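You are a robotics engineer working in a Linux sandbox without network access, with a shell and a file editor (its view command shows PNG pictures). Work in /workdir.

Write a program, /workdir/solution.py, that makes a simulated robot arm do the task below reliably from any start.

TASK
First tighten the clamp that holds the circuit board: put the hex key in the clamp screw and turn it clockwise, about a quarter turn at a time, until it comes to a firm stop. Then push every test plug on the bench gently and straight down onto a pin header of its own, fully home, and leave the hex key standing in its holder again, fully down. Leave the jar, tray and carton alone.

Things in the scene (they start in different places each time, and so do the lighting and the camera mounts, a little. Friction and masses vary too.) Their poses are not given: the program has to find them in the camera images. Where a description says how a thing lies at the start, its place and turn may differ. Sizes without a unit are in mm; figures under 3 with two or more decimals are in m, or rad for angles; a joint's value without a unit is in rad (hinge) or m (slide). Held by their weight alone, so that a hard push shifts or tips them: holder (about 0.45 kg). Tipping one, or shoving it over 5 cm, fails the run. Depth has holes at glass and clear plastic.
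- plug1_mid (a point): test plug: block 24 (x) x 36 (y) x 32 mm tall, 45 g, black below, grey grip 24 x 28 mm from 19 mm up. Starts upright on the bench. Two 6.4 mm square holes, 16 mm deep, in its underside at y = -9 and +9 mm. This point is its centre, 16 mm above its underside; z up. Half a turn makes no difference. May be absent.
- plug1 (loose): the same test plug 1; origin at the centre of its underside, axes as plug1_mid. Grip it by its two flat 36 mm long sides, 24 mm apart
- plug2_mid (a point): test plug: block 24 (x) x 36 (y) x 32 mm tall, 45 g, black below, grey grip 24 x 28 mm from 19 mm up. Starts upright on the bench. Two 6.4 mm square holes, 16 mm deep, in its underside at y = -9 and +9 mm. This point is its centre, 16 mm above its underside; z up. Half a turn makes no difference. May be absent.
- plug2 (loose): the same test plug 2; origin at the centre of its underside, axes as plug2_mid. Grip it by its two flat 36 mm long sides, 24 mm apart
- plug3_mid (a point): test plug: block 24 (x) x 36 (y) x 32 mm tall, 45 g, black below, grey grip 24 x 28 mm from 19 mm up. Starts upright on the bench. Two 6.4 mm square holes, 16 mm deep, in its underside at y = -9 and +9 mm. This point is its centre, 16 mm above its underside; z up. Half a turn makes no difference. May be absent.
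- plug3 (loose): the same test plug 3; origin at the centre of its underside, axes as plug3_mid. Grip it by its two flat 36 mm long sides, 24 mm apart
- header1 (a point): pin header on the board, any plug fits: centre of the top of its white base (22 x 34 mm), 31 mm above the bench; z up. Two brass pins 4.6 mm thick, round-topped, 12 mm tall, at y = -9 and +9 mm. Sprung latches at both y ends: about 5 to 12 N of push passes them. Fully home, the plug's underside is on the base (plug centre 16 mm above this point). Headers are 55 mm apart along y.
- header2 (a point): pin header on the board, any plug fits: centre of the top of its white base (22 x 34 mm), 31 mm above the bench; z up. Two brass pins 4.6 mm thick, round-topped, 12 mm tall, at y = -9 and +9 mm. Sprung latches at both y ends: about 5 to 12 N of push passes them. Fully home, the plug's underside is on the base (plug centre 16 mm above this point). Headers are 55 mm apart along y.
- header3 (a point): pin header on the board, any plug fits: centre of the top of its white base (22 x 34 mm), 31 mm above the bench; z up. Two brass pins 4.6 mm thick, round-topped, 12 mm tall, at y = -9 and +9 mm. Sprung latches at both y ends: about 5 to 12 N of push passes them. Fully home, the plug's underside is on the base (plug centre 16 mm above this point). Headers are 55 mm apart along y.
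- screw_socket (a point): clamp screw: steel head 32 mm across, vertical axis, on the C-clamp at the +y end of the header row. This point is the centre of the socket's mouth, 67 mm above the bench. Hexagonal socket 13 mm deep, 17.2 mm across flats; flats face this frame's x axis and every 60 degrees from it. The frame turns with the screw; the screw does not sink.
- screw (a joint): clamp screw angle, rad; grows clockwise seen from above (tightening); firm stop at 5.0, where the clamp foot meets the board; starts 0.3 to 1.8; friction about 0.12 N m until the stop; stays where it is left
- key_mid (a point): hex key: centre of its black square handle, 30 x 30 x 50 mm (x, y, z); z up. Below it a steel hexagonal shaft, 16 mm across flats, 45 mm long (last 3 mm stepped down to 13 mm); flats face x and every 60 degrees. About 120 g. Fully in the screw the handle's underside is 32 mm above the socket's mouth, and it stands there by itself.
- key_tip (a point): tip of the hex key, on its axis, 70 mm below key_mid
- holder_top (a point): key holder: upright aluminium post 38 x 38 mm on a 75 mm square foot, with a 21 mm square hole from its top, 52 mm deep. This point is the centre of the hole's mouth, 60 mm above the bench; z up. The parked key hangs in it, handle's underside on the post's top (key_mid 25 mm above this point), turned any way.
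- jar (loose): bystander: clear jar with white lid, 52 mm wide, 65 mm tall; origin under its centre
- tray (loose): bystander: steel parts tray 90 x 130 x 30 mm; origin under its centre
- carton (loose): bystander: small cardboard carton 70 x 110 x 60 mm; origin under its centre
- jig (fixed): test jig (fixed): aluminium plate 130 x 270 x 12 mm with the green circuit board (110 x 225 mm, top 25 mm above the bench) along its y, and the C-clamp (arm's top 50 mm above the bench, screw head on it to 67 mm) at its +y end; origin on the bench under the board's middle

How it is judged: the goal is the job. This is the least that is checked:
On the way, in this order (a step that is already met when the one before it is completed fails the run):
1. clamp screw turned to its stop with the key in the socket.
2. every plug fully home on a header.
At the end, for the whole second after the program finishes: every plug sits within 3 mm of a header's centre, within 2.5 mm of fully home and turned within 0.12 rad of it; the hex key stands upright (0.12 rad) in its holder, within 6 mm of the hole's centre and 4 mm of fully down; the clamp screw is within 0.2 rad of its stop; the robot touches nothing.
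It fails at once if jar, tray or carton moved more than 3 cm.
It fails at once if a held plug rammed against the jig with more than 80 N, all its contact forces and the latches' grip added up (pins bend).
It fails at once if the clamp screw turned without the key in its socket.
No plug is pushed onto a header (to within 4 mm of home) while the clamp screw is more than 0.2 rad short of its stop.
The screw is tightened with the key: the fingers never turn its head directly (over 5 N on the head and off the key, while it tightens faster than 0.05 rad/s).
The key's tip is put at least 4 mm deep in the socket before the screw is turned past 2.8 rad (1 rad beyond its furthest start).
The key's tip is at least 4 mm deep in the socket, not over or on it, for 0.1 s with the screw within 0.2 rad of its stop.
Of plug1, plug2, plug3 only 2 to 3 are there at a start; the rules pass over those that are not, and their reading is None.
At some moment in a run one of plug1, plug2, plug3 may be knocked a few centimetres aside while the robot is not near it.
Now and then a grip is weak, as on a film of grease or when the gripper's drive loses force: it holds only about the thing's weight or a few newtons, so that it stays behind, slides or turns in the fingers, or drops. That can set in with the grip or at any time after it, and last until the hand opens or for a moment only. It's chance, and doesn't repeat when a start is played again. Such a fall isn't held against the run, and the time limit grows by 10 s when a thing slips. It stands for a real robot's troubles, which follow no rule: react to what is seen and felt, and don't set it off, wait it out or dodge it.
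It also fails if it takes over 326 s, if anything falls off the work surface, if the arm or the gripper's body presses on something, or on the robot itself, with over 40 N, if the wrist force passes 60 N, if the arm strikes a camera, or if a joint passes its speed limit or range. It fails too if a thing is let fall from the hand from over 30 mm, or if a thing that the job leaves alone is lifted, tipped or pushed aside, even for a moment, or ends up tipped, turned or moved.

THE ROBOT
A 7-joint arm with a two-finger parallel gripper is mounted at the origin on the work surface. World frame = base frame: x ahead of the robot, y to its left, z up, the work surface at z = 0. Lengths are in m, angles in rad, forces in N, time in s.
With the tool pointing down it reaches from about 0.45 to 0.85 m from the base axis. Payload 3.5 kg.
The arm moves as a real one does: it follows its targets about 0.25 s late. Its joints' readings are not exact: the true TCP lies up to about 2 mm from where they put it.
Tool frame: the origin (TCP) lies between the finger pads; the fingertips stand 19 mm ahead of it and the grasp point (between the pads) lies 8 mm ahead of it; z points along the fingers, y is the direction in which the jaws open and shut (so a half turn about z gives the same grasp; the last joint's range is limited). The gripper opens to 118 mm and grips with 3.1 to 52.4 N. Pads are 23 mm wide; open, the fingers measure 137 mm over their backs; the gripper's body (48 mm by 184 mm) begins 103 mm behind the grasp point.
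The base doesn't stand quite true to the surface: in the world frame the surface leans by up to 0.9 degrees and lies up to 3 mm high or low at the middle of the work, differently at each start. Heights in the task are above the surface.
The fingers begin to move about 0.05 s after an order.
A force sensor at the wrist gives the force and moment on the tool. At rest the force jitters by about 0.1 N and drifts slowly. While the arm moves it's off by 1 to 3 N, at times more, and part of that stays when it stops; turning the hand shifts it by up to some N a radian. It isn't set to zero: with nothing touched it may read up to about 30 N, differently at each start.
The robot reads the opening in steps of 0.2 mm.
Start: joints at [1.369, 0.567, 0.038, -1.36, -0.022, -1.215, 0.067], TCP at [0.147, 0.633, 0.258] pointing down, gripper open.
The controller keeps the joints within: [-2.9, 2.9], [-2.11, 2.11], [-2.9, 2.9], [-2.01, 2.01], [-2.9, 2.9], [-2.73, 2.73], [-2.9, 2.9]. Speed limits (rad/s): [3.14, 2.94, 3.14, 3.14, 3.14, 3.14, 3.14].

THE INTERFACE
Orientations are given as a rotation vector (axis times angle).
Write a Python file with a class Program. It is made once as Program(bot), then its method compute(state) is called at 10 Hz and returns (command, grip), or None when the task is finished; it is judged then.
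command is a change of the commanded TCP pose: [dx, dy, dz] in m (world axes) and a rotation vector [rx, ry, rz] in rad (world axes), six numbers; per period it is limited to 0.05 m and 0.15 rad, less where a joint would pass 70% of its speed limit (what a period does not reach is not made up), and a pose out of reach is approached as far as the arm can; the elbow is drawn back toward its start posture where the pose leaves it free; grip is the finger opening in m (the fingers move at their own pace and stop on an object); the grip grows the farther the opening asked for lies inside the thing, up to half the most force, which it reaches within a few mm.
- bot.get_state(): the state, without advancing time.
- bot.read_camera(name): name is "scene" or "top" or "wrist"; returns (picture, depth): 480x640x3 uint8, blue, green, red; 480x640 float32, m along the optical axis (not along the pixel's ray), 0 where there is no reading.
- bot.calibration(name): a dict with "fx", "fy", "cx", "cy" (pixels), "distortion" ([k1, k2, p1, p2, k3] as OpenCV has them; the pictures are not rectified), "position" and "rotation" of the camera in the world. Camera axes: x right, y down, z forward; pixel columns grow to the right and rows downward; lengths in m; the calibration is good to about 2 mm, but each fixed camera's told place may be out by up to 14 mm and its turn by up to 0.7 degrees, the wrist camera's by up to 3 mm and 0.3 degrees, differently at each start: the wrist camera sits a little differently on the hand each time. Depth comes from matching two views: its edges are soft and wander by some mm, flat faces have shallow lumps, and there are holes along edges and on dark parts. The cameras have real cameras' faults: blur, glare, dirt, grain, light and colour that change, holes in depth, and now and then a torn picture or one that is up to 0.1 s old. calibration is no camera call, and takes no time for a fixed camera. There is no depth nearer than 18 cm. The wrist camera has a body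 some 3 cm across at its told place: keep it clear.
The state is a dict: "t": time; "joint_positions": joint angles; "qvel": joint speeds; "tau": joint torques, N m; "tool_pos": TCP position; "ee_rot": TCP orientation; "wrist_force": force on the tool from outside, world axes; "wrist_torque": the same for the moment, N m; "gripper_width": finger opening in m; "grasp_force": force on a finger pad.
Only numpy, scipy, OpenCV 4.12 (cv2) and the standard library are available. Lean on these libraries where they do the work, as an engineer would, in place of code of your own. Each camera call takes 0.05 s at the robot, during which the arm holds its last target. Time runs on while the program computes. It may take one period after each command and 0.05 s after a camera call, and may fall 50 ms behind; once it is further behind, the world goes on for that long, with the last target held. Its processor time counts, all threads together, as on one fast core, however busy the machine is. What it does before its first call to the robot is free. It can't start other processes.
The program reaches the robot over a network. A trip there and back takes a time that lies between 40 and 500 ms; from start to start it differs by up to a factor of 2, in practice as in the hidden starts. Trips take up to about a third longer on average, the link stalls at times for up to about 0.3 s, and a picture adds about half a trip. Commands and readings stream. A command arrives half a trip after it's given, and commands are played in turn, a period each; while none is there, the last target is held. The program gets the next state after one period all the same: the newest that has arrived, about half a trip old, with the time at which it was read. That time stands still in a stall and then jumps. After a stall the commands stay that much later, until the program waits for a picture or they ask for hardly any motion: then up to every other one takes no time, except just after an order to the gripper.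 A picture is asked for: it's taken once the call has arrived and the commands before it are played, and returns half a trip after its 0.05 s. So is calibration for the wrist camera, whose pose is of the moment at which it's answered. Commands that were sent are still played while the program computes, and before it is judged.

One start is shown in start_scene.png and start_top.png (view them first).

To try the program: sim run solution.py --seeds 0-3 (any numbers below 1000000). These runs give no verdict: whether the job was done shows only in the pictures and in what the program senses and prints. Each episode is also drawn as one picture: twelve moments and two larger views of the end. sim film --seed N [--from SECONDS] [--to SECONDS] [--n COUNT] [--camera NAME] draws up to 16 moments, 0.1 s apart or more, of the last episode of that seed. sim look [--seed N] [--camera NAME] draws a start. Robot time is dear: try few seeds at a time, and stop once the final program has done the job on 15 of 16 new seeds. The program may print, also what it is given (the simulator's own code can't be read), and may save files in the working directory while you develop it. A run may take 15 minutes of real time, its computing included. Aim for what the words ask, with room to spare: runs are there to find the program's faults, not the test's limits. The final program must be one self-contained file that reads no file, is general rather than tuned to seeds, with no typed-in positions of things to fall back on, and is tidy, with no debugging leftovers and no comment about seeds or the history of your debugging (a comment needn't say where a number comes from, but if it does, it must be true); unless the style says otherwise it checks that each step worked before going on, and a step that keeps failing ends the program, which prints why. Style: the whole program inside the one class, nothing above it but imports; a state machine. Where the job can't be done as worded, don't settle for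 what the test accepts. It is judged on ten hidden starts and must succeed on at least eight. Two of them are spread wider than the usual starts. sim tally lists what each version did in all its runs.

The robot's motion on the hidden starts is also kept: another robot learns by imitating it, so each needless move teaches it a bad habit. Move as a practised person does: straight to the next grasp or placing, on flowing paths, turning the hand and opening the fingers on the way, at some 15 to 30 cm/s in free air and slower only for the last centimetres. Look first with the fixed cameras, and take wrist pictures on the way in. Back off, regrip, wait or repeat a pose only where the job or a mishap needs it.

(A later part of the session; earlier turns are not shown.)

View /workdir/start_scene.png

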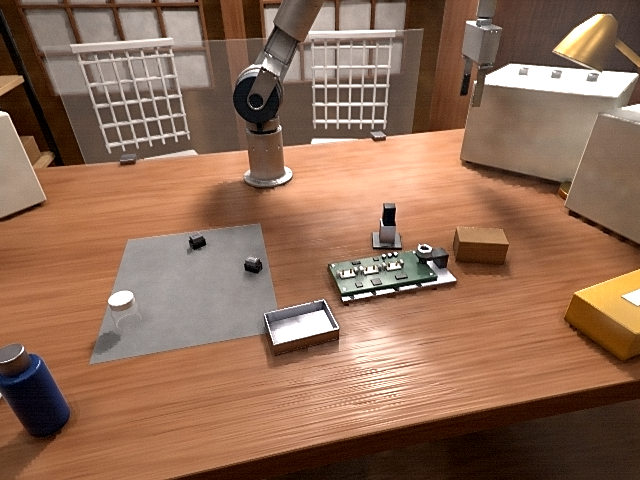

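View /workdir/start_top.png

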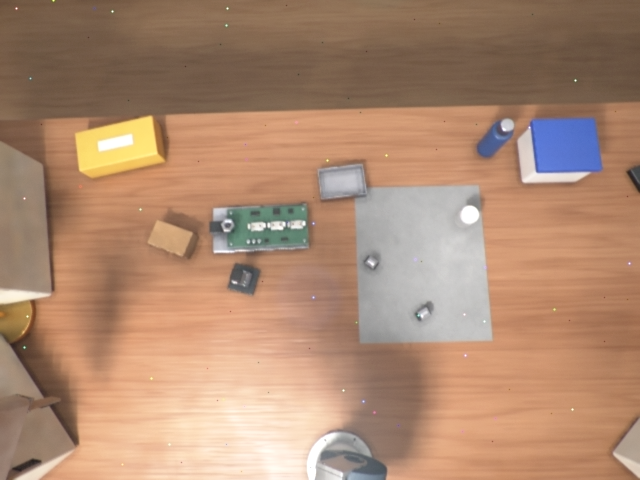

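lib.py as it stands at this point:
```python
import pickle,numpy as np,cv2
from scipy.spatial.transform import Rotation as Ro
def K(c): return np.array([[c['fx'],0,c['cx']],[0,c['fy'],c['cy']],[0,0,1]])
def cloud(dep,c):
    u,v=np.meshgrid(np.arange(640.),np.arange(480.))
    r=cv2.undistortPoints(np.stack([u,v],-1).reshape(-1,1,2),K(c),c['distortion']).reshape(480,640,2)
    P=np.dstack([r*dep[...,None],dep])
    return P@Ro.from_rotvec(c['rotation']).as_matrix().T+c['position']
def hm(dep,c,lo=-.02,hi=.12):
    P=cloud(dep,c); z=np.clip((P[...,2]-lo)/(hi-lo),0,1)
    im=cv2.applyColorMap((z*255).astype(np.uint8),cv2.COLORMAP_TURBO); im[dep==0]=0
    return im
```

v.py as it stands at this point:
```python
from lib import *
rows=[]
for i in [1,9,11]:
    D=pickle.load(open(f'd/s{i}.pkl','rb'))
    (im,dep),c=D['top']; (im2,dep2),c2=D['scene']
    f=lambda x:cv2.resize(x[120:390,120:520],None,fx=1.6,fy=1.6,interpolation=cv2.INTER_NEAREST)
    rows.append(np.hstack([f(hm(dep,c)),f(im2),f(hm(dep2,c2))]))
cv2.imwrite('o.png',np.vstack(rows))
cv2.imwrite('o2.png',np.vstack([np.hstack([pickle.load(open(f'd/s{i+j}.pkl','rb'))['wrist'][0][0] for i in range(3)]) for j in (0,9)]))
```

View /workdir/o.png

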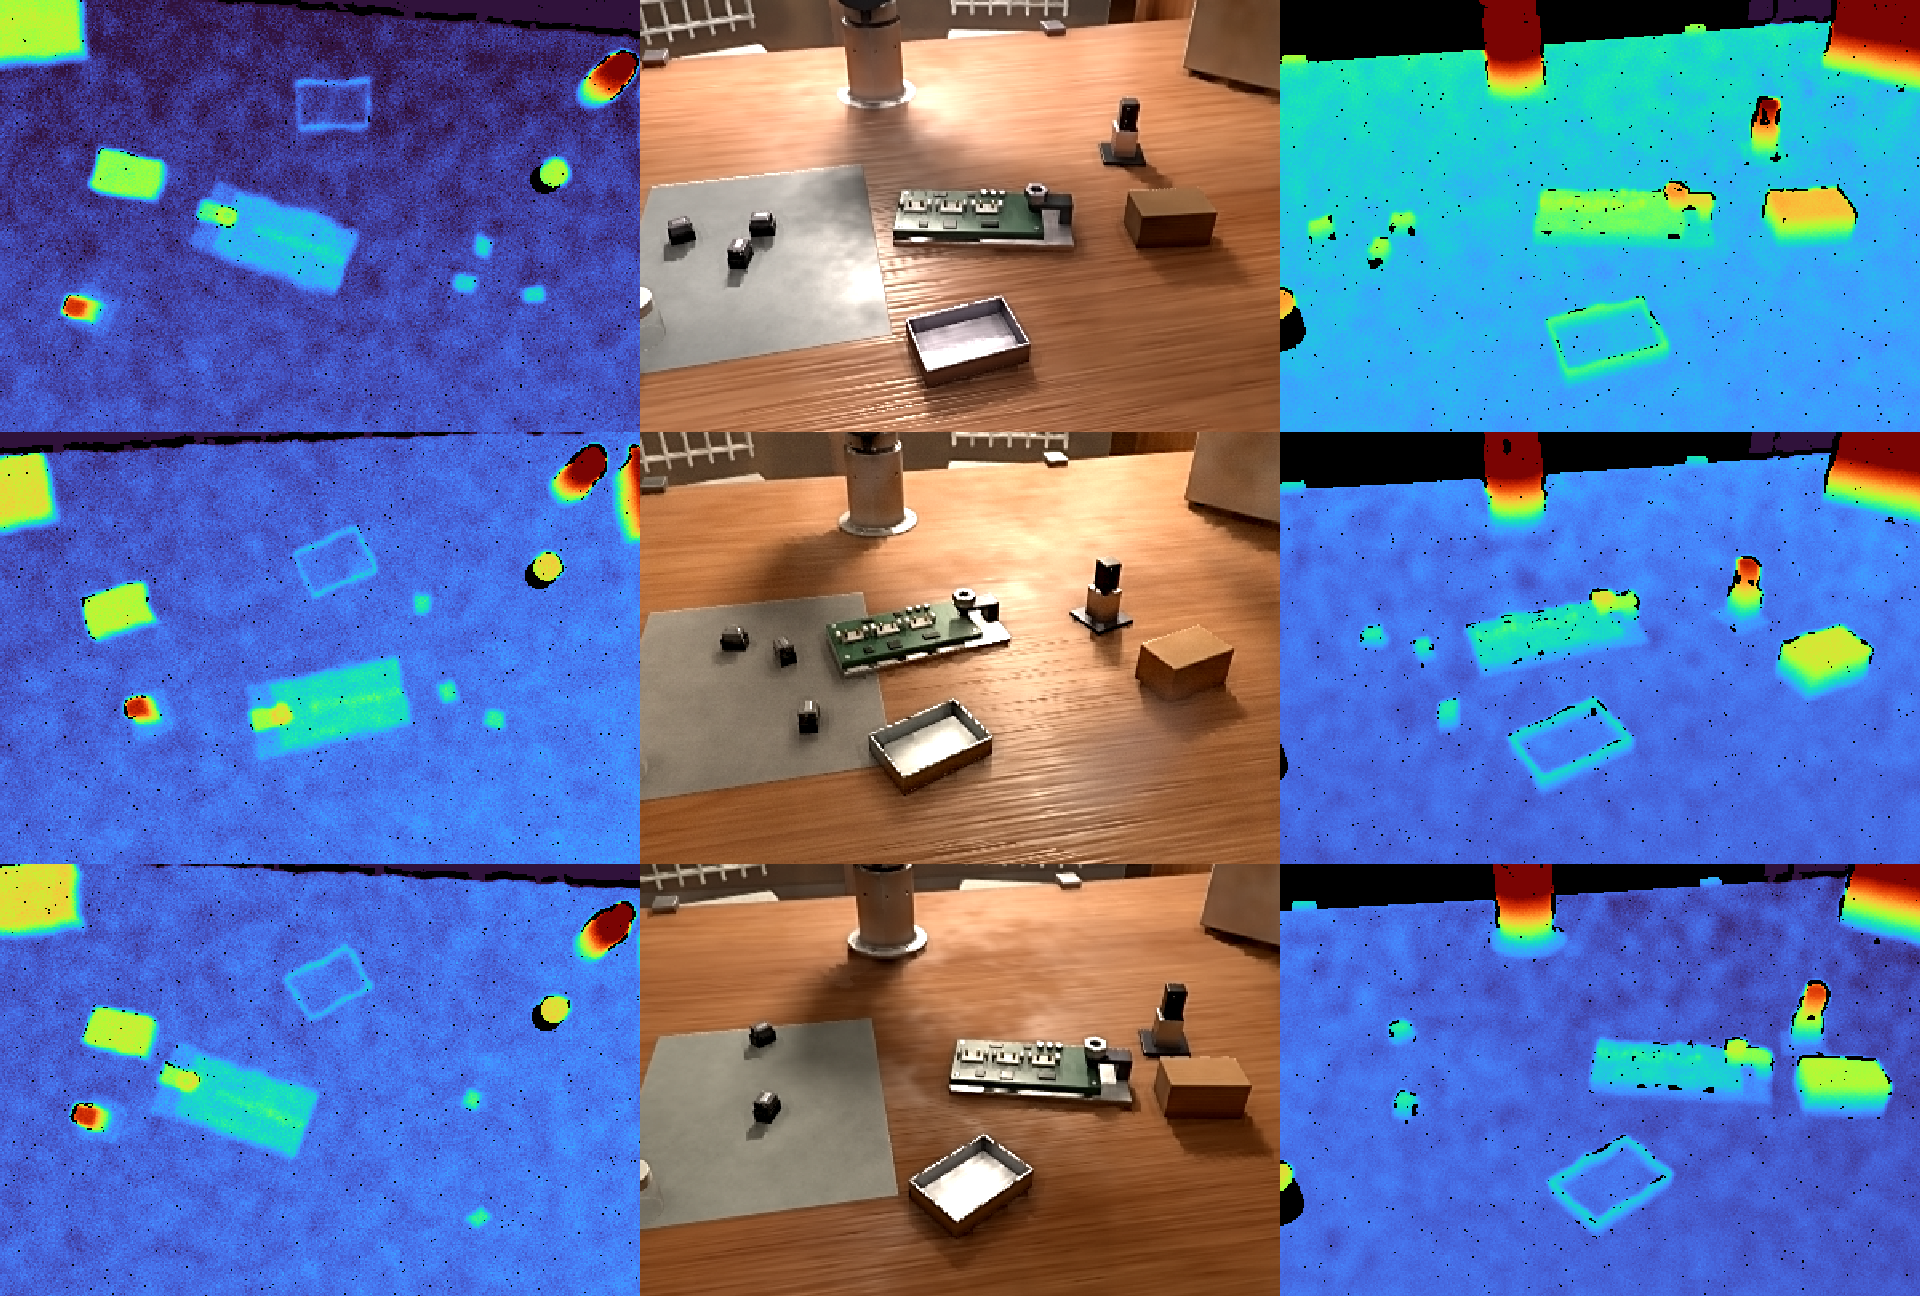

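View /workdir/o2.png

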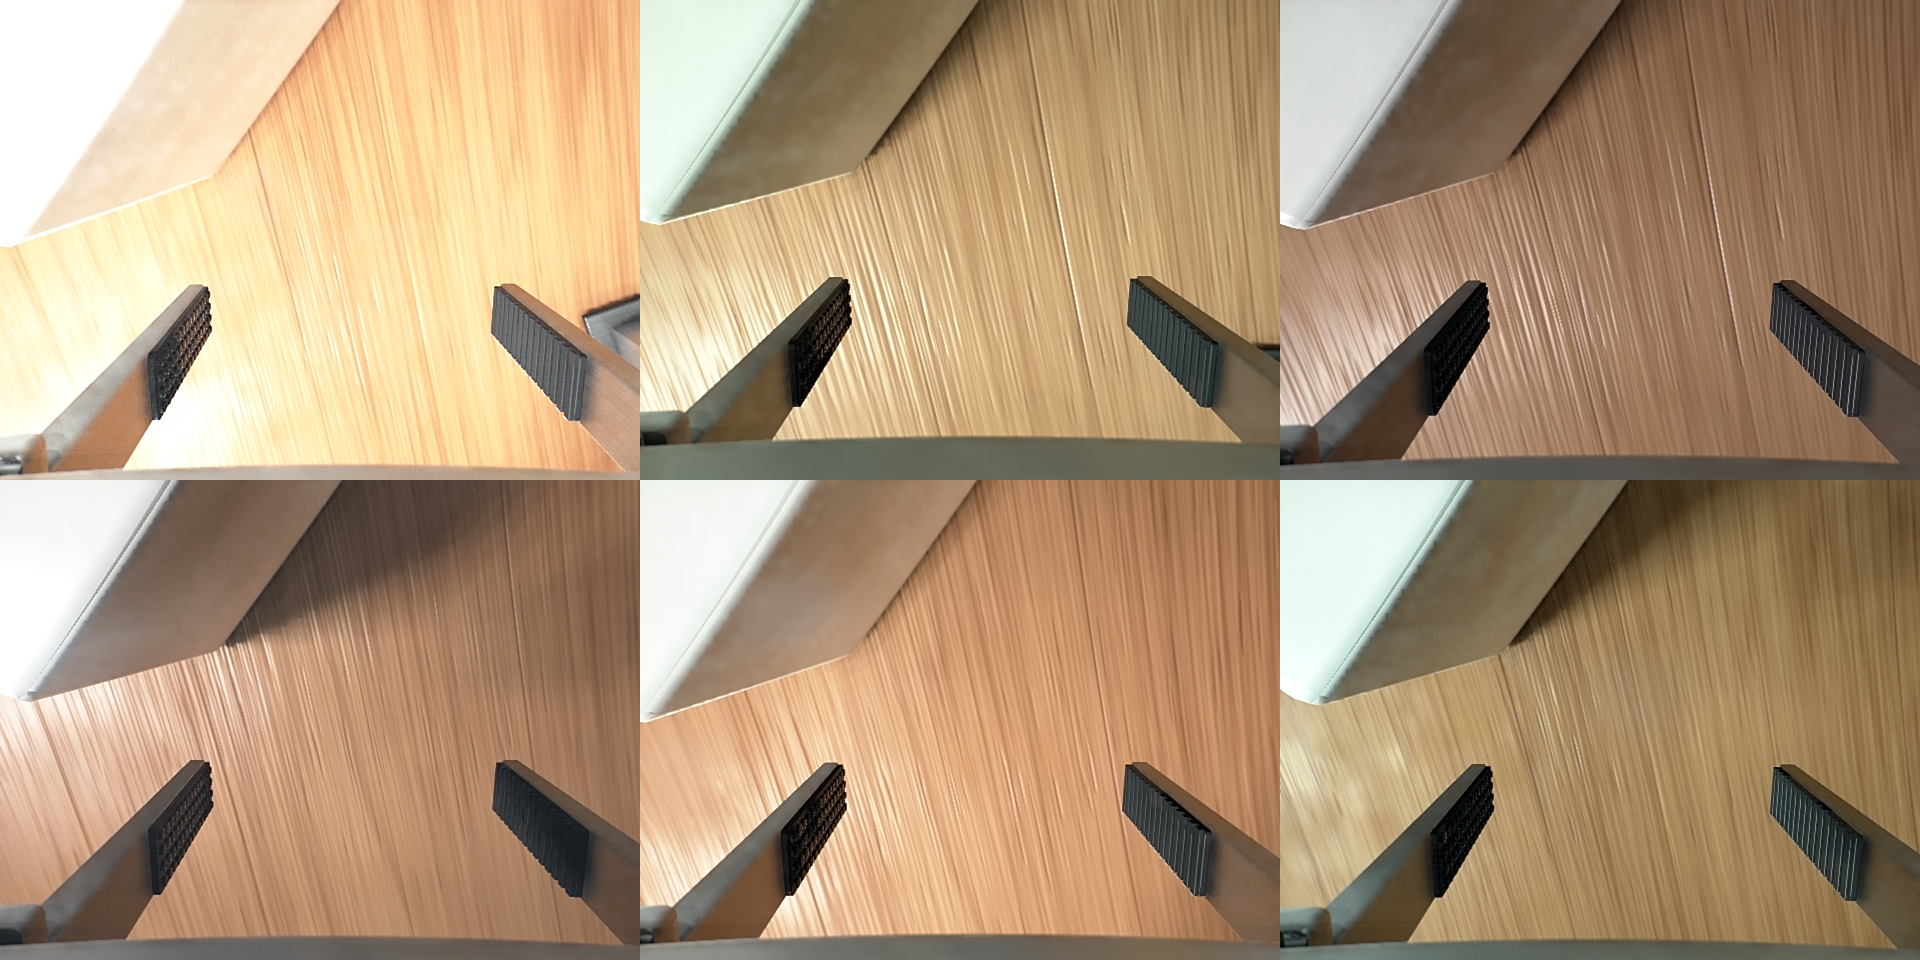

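```bash
cd /workdir; cat > v.py <<'E'
from lib import *
from scipy import ndimage as ndi
np.set_printoptions(precision=4,suppress=True)
D=pickle.load(open(f'd/s0.pkl','rb'))
st=D['st'];c=D['wrist'][1]
R=Ro.from_rotvec(st['ee_rot']).as_matrix()
print(R.T@(c['position']-st['tool_pos']),R.T@Ro.from_rotvec(c['rotation']).as_matrix())
out=[]
for i in range(12):
    D=pickle.load(open(f'd/s{i}.pkl','rb'))
    (im,dep),c=D['top']
    P=cloud(dep,c); m=(dep>0)&(P[...,0]>.25)&(P[...,0]<.9)&(abs(P[...,1])<.55)&(abs(P[...,2])<.05)
    Q=P[m][::7];A=np.c_[Q[:,:2],np.ones(len(Q))];k=np.ones(len(Q),bool)
    for t in (.012,.006,.004,.004):
        pl=np.linalg.lstsq(A[k],Q[k,2],rcond=None)[0];k=abs(A@pl-Q[:,2])<t
    h=P[...,2]-P[...,:2]@pl[:2]-pl[2]
    print(i,pl,np.std((A@pl-Q[:,2])[k]))
    m=(dep>0)&(P[...,0]>.15)&(P[...,0]<.95)&(abs(P[...,1])<.62)&(h>.014)
    lab,n=ndi.label(ndi.binary_opening(ndi.binary_closing(m)))
    for j in range(1,n+1):
        q=(lab==j)&(dep>0)
        if q.sum()<15: continue
        r=cv2.minAreaRect(P[q][:,:2].astype(np.float32)*1000)
        print('   ',q.sum(),np.round(r[0]),np.round(r[1]),round(r[2]),np.round(np.percentile(h[q],[50,90])*1000))
E
python3 v.py
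```

```text
[ 0.0689 -0.0105 -0.1662] [[ 0.0005 -0.9737 -0.228 ]
 [ 1.      0.0005 -0.0002]
 [ 0.0003 -0.228   0.9737]]
0 [-0.0032  0.0101  0.0064] 0.001990941007480531
    847 [ 885. -469.] [ 75. 121.] 43 [ 99. 155.]
    2556 [ 847. -578.] [ 84. 201.] 90 [117. 122.]
    2032 [890. 555.] [120. 130.] 1 [69. 74.]
    51 [858. -21.] [ 9. 56.] 23 [17. 20.]
    182 [784. -47.] [ 47. 141.] 39 [18. 21.]
    30 [824.  43.] [15. 28.] 74 [16. 18.]
    270 [ 709. -337.] [50. 71.] 42 [61. 65.]
    3816 [654.  69.] [284. 125.] 73 [26. 36.]
    1274 [654. 372.] [ 89. 129.] 7 [58. 63.]
    97 [ 648. -286.] [32. 23.] 39 [26. 31.]
    429 [408. 482.] [54. 75.] 3 [ 59. 108.]
    141 [ 300. -371.] [40. 27.] 77 [27. 33.]
    265 [229. 608.] [23. 31.] 77 [344. 368.]
1 [-0.0135 -0.0021 -0.0036] 0.0020289032734328374
    1949 [888. 561.] [130. 131.] 6 [68. 73.]
    814 [ 878. -482.] [ 69. 150.] 49 [105. 157.]
    2489 [ 834. -577.] [207.  85.] 0 [117. 122.]
    49 [836. -14.] [14. 45.] 9 [19. 24.]
    48 [826.  80.] [13. 39.] 13 [19. 24.]
    22 [752. -29.] [ 9. 22.] 31 [16. 19.]
    81 [741.  54.] [15. 64.] 9 [19. 23.]
    1251 [624. 383.] [138.  88.] 84 [58. 62.]
    297 [ 685. -380.] [54. 74.] 57 [60. 66.]
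    3804 [535. 116.] [285. 131.] 75 [25. 35.]
    117 [ 544. -256.] [30. 38.] 82 [27. 34.]
    138 [ 477. -226.] [39. 30.] 83 [26. 32.]
    120 [ 466. -347.] [28. 39.] 18 [28. 33.]
    444 [383. 427.] [81. 53.] 83 [ 57. 111.]
    297 [206. 610.] [23. 52.] 81 [372. 389.]
    47 [211. 617.] [8. 5.] 6 [281. 298.]
2 [ 0.0126 -0.0034  0.0035] 0.0019853775971463133
    2213 [882. 553.] [137. 136.] 1 [68. 72.]
    868 [ 886. -485.] [ 71. 156.] 48 [103. 155.]
    2587 [ 844. -579.] [206.  83.] 1 [116. 121.]
    17 [ 852. -109.] [20. 10.] 76 [17. 20.]
    26 [849. -77.] [26.  9.] 87 [17. 20.]
    34 [844. -35.] [10. 35.] 10 [17. 20.]
    27 [840.  -2.] [13. 17.] 42 [18. 21.]
    31 [768. -99.] [12. 29.] 12 [17. 20.]
    44 [760. -20.] [12. 37.] 5 [17. 22.]
    33 [762. -65.] [34.  9.] 89 [17. 21.]
    256 [ 721. -424.] [60. 60.] 11 [62. 67.]
    1221 [658. 408.] [ 92. 124.] 31 [56. 61.]
    3557 [637.  51.] [124. 279.] 3 [25. 35.]
    130 [ 559. -187.] [27. 43.] 46 [26. 32.]
    290 [481. 255.] [58. 51.] 74 [ 78. 109.]
    92 [463. -34.] [27. 25.] 90 [26. 31.]
    1132 [194. 599.] [87. 39.] 1 [389. 414.]
3 [0.0078 0.0124 0.0047] 0.00201947294147393
    2463 [ 840. -576.] [ 90. 168.] 90 [116. 122.]
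    774 [ 893. -473.] [ 75. 129.] 52 [103. 155.]
    1966 [890. 559.] [120. 125.] 1 [69. 73.]
    26 [839.  60.] [15. 21.] 18 [18. 24.]
    44 [825. -42.] [33. 15.] 72 [19. 24.]
    298 [ 716. -362.] [57. 80.] 30 [62. 66.]
    54 [751.  23.] [46. 13.] 75 [18. 21.]
    1270 [672. 359.] [134.  89.] 83 [58. 63.]
    3851 [612. 126.] [284. 128.] 77 [26. 34.]
    126 [ 518. -335.] [33. 34.] 43 [27. 33.]
    361 [474. 334.] [65. 51.] 62 [ 65. 110.]
    127 [ 378. -227.] [26. 36.] 38 [26. 35.]
    1318 [205. 606.] [29. 86.] 88 [391. 425.]
4 [-0.0158  0.0094 -0.0041] 0.002019228981921843
    2831 [ 840. -568.] [208. 104.] 1 [118. 123.]
    686 [ 876. -462.] [ 62. 132.] 44 [115. 155.]
    1695 [884. 572.] [130. 106.] 4 [69. 74.]
    30 [867.  -8.] [24. 13.] 84 [18. 21.]
    43 [841.  46.] [12. 45.] 26 [18. 22.]
    76 [767.   6.] [12. 76.] 19 [17. 20.]
    30 [743.  59.] [24. 13.] 81 [18. 22.]
    277 [ 684. -349.] [55. 75.] 43 [61. 66.]
    1151 [673. 407.] [134.  85.] 73 [57. 62.]
    3676 [609.  93.] [130. 279.] 15 [26. 35.]
    116 [ 614. -106.] [30. 36.] 75 [27. 35.]
    125 [ 517. -382.] [43. 27.] 88 [27. 35.]
    388 [475. 388.] [73. 52.] 75 [ 67. 110.]
    642 [191. 614.] [14. 65.] 89 [392. 415.]
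5 [-0.0009  0.0137 -0.0084] 0.002013771549655409
    787 [ 880. -473.] [ 73. 123.] 37 [107. 157.]
    2531 [ 838. -579.] [ 85. 200.] 89 [117. 123.]
    2130 [887. 558.] [127. 129.] 2 [68. 73.]
    129 [868.  14.] [ 16. 123.] 7 [17. 21.]
    15 [838. -56.] [15.  7.] 10 [15. 20.]
    32 [790. -53.] [12. 31.] 26 [17. 21.]
    221 [ 710. -362.] [49. 68.] 39 [61. 66.]
    3659 [664. 122.] [288. 129.] 81 [25. 36.]
    1140 [688. 351.] [131.  85.] 84 [59. 63.]
    127 [ 467. -216.] [42. 25.] 84 [26. 31.]
    126 [475. -83.] [35. 33.] 67 [27. 33.]
    381 [386. 366.] [66. 54.] 60 [ 66. 111.]
    1260 [199. 613.] [31. 83.] 78 [387. 417.]
6 [-0.0088 -0.0058  0.0103] 0.0020229933271340723
    2091 [884. 564.] [134. 129.] 6 [68. 73.]
    2647 [ 848. -577.] [203.  88.] 0 [117. 122.]
    795 [ 889. -479.] [ 72. 145.] 39 [ 99. 153.]
    31 [884.  -4.] [12. 28.] 20 [18. 21.]
    105 [855.  60.] [ 14. 102.] 21 [17. 20.]
    43 [800. -35.] [12. 39.] 33 [17. 22.]
    98 [769.  50.] [79. 39.] 82 [17. 21.]
    1224 [697. 397.] [137.  89.] 86 [57. 62.]
    253 [ 703. -361.] [48. 75.] 42 [60. 65.]
    3661 [641.  37.] [281. 129.] 87 [26. 35.]
    29 [601. 157.] [14. 17.] 61 [14. 17.]
    414 [508. 467.] [79. 49.] 78 [ 60. 109.]
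    133 [ 531. -211.] [37. 31.] 27 [27. 33.]
    132 [ 432. -356.] [38. 27.] 90 [27. 34.]
    318 [205. 603.] [37. 34.] 3 [335. 369.]
7 [ 0.0149  0.0112 -0.009 ] 0.0019860524541459143
    2017 [882. 558.] [136. 124.] 1 [68. 73.]
    885 [ 887. -475.] [ 74. 138.] 50 [104. 157.]
    2671 [ 843. -576.] [ 89. 201.] 89 [117. 122.]
    141 [829. -58.] [129.  15.] 66 [18. 22.]
    1228 [714. 412.] [136.  90.] 81 [58. 62.]
    124 [747. -23.] [120.  12.] 65 [18. 21.]
    3768 [596. 193.] [283. 128.] 81 [25. 34.]
    294 [ 700. -400.] [53. 81.] 42 [62. 67.]
    116 [624. -79.] [26. 37.] 21 [26. 33.]
    22 [572. 307.] [19. 12.] 52 [14. 16.]
    358 [456. 276.] [54. 62.] 14 [ 61. 107.]
    124 [ 334. -349.] [29. 33.] 22 [26. 31.]
    224 [210. 606.] [22. 31.] 13 [316. 362.]
8 [-0.0059 -0.0024  0.0058] 0.0020163722603268016
    2344 [ 847. -581.] [203.  79.] 1 [116. 122.]
    856 [ 887. -484.] [ 76. 138.] 39 [102. 153.]
    2183 [888. 556.] [126. 131.] 1 [69. 74.]
    42 [826.  14.] [35. 13.] 83 [17. 23.]
    83 [818. -65.] [73. 13.] 88 [17. 21.]
    46 [737. -31.] [51. 11.] 88 [18. 21.]
    16 [740.  34.] [12. 10.] 56 [16. 20.]
    33 [729. -73.] [14. 26.] 0 [17. 21.]
    259 [ 648. -366.] [50. 78.] 26 [64. 68.]
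    1267 [626. 357.] [131.  88.] 83 [59. 63.]
    97 [ 571. -187.] [22. 35.] 39 [25. 34.]
    3964 [503. 143.] [125. 282.] 10 [26. 35.]
    128 [ 475. -225.] [29. 35.] 37 [27. 32.]
    366 [399. 359.] [70. 49.] 79 [ 65. 110.]
    1113 [203. 604.] [34. 76.] 87 [384. 417.]
9 [-0.0089 -0.0064  0.0037] 0.00200670889557912
    2592 [ 852. -575.] [192.  90.] 0 [117. 122.]
    760 [ 894. -466.] [ 73. 131.] 53 [108. 156.]
    1707 [897. 565.] [111. 117.] 4 [68. 73.]
    18 [812. -47.] [18.  9.] 74 [15. 18.]
    16 [800.  -4.] [ 6. 20.] 34 [16. 21.]
    33 [786.  27.] [10. 33.] 26 [16. 20.]
    23 [760. -71.] [25.  8.] 23 [17. 21.]
    267 [ 723. -385.] [55. 74.] 26 [63. 68.]
    67 [726. -56.] [14. 57.] 24 [18. 22.]
    1217 [682. 388.] [ 93. 126.] 15 [58. 62.]
    27 [697.  19.] [ 7. 29.] 30 [17. 21.]
    107 [ 666. -159.] [29. 35.] 88 [27. 32.]
    3810 [492.  20.] [125. 277.] 9 [26. 35.]
    114 [ 507. -191.] [34. 29.] 15 [28. 34.]
    394 [499. 341.] [70. 57.] 25 [ 61. 109.]
    118 [ 456. -266.] [32. 31.] 82 [26. 32.]
    18 [421. 133.] [11. 14.] 87 [14. 16.]
    1026 [203. 611.] [ 22. 102.] 87 [390. 415.]
    47 [226. 617.] [7. 6.] 4 [291. 308.]
10 [-0.014   0.0144  0.0084] 0.0020219033841285907
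    2091 [886. 560.] [128. 124.] 0 [68. 72.]
    752 [ 887. -477.] [ 67. 152.] 52 [104. 155.]
    2527 [ 840. -576.] [204.  89.] 1 [117. 122.]
    81 [766.  47.] [15. 78.] 15 [17. 21.]
    1186 [657. 403.] [136.  85.] 74 [58. 63.]
    45 [709. -46.] [16. 32.] 36 [18. 21.]
    286 [ 684. -392.] [55. 73.] 23 [62. 67.]
    24 [678.  36.] [ 8. 29.] 12 [15. 18.]
    3707 [528. 197.] [284. 125.] 75 [26. 35.]
    105 [ 566. -108.] [25. 37.] 90 [26. 31.]
    28 [511. 320.] [15. 19.] 39 [13. 17.]
    129 [ 489. -206.] [25. 43.] 2 [27. 34.]
    354 [397. 341.] [52. 63.] 4 [ 65. 106.]
    144 [411. -93.] [40. 32.] 15 [28. 35.]
    491 [200. 609.] [27. 75.] 82 [361. 381.]
11 [-0.0022 -0.006   0.0001] 0.0020205204676134766
    1959 [876. 568.] [135. 129.] 11 [68. 72.]
    800 [ 878. -475.] [ 71. 150.] 42 [105. 155.]
    2624 [ 833. -574.] [205.  94.] 1 [117. 122.]
    29 [807.  16.] [ 9. 35.] 36 [17. 20.]
    19 [798. -12.] [23.  7.] 36 [15. 18.]
    94 [771.  74.] [15. 86.] 30 [17. 21.]
    19 [742. -40.] [10. 18.] 75 [18. 21.]
    25 [717.  -0.] [10. 24.] 31 [17. 21.]
    265 [ 717. -372.] [55. 71.] 28 [62. 66.]
    1177 [632. 399.] [133.  85.] 80 [57. 62.]
    3660 [520. 187.] [277. 123.] 75 [25. 35.]
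    109 [ 546. -231.] [28. 34.] 66 [26. 35.]
    379 [474. 431.] [75. 53.] 86 [ 66. 108.]
    105 [ 342. -245.] [24. 33.] 39 [25. 33.]
    633 [187. 606.] [32. 72.] 84 [384. 405.]
```

```bash
cd /workdir; cat > probe1.py <<'E'
import numpy as np, pickle, os, cv2, sys
sys.path.insert(0,'/workdir')
from scipy import ndimage as ndi
from scipy.spatial.transform import Rotation as Ro
def K(c): return np.array([[c['fx'],0,c['cx']],[0,c['fy'],c['cy']],[0,0,1]])
def cloud(dep,c):
    u,v=np.meshgrid(np.arange(640.),np.arange(480.))
    r=cv2.undistortPoints(np.stack([u,v],-1).reshape(-1,1,2),K(c),c['distortion']).reshape(480,640,2)
    P=np.dstack([r*dep[...,None],dep])
    return P@Ro.from_rotvec(c['rotation']).as_matrix().T+c['position']
def down(y): return Ro.from_euler('z',y)*Ro.from_euler('x',np.pi)
class Program:
    def __init__(s,bot):
        s.bot=bot; s.g=s.run(); s.log=[]; s.pics=[]; s.grip=.118
    def compute(s,st):
        s.st=st
        try: c=next(s.g)
        except StopIteration:
            i=0
            while os.path.exists(f'/workdir/d/p{i}.pkl'): i+=1
            pickle.dump((s.log,s.pics),open(f'/workdir/d/p{i}.pkl','wb')); return None
        s.log.append((st,s.p.copy(),s.R.as_rotvec(),s.grip))
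        return c,s.grip
    def to(s,p,R):
        d=np.r_[p-s.p,(R*s.R.inv()).as_rotvec()]; s.p=np.array(p); s.R=R; return d
    def move(s,p,yaw,v=.25):
        p=np.array(p);p0=s.p.copy();y0=s.yaw
        n=int(np.ceil(max(np.linalg.norm(p-p0)/v,abs(yaw-y0)/1.0)*12)+3)
        for i in range(1,n+1):
            u=i/n;u=u*u*(3-2*u)
            yield s.to(p0+(p-p0)*u,down(y0+(yaw-y0)*u))
        s.yaw=yaw
    def wait(s,n):
        for i in range(n): yield np.zeros(6)
    def pic(s,name):
        yield from s.wait(5)
        im=s.bot.read_camera('wrist');c=s.bot.calibration('wrist')
        s.pics.append((name,im,c,s.bot.get_state(),s.p.copy(),s.yaw))
    def run(s):
        s.p=s.st['tool_pos'].copy(); s.R=Ro.from_rotvec(s.st['ee_rot']); x=s.R.as_matrix()[:,0]; s.yaw=np.arctan2(x[1],x[0])
        im,dep=s.bot.read_camera('top');c=s.bot.calibration('top')
        s.pics.append(('top',(im,dep),c,s.st,s.p,s.yaw))
        s.pics.append(('start',s.bot.read_camera('wrist'),s.bot.calibration('wrist'),s.st,s.p,s.yaw))
        P=cloud(dep,c); m=(dep>0)&(P[...,0]>.25)&(P[...,0]<.9)&(abs(P[...,1])<.55)&(abs(P[...,2])<.05)
        Q=P[m][::7];A=np.c_[Q[:,:2],np.ones(len(Q))];k=np.ones(len(Q),bool)
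        for t in (.012,.006,.004,.004):
            pl=np.linalg.lstsq(A[k],Q[k,2],rcond=None)[0];k=abs(A@pl-Q[:,2])<t
        h=P[...,2]-P[...,:2]@pl[:2]-pl[2]
        m=(dep>0)&(P[...,0]>.25)&(P[...,0]<.8)&(abs(P[...,1])<.55)&(h>.014)
        lab,n=ndi.label(ndi.binary_opening(ndi.binary_closing(m)));plugs=[]
        for j in range(1,n+1):
            q=(lab==j)&(dep>0)
            if q.sum()<80: continue
            hh=np.percentile(h[q],90)
            if .095<hh<.12 and q.sum()<600: key=P[q&(h>.095)].mean(0)
            if q.sum()>3000:
                Q=P[q&(h>.02)&(h<.04)][:,:2]; jig=Q.mean(0); ax=np.linalg.svd(Q-jig,full_matrices=False)[2][0]; ax*=np.sign(ax[1])
            if q.sum()<170 and .028<hh<.04: plugs.append(P[q].mean(0))
        jy=np.arctan2(-ax[1],-ax[0])
        yield from s.move([key[0],key[1],.17],np.arctan2(key[1],key[0])); yield from s.pic('key')
        s.grip=.06
        yield from s.move([key[0],key[1],.145],s.yaw); yield from s.pic('key2')
        sc=jig+ax*.085
        yield from s.move([*sc,.17],0); yield from s.pic('screw')
        yield from s.move([*sc,.11],0); yield from s.pic('screw2')
        s.grip=.024
        yield from s.move([*(jig-ax*.0),.10],jy); yield from s.pic('head')
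        yield from s.move([*(jig-ax*.075),.08],jy); yield from s.pic('head2')
        s.grip=.05
        for p in plugs[:2]:
            yield from s.move([p[0],p[1],.09],-.5); yield from s.pic('plug')
        if not os.path.exists('/workdir/d/p0.pkl'):
            s.grip=0
            q=(jig+np.array([-.14,0]))*1.0
            yield from s.move([*q,.09],0)
            yield from s.move([*q,.035],0); yield from s.wait(8)
            f0=s.st['wrist_force'].copy()
            while s.st['wrist_force'][2]-f0[2]<8 and s.p[2]>0:
                yield s.to(s.p-[0,0,.0003],s.R)
            yield from s.wait(10)
            for i in range(8): yield s.to(s.p+[.0003,0,0],s.R)
            yield from s.wait(10)
            yield from s.move([*q,.09],0)
E
time sim run probe1.py --seeds 1; cat > v.py <<'E'
from lib import *
import sys
log,pics=pickle.load(open(f'd/p{sys.argv[1]}.pkl','rb'))
ims=[p[1][0] for p in pics[1:10]];ds=[hm(p[1][1],p[2]) for p in pics[1:10]]
for n,I in (('o',ims),('o2',ds)):
    cv2.imwrite(n+'.png',np.vstack([np.hstack(I[i*3:i*3+3]) for i in range(3)]))
E
python3 v.py 0
```

View /workdir/o.png

View /workdir/o2.png

```text
seed 1: ran (33.31 s, 0.08 s of it while the program computed)
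  peaks (forces smoothed over 0.04 s; joint_speed as a share of its limit): {'wrist_N': 46.95, 'joint_speed': 0.28}
seed 1 drawn, picture: /workdir/pics/film_13_1.png
1 run

real	0m58.235s
user	0m0.059s
sys	0m0.004s
```

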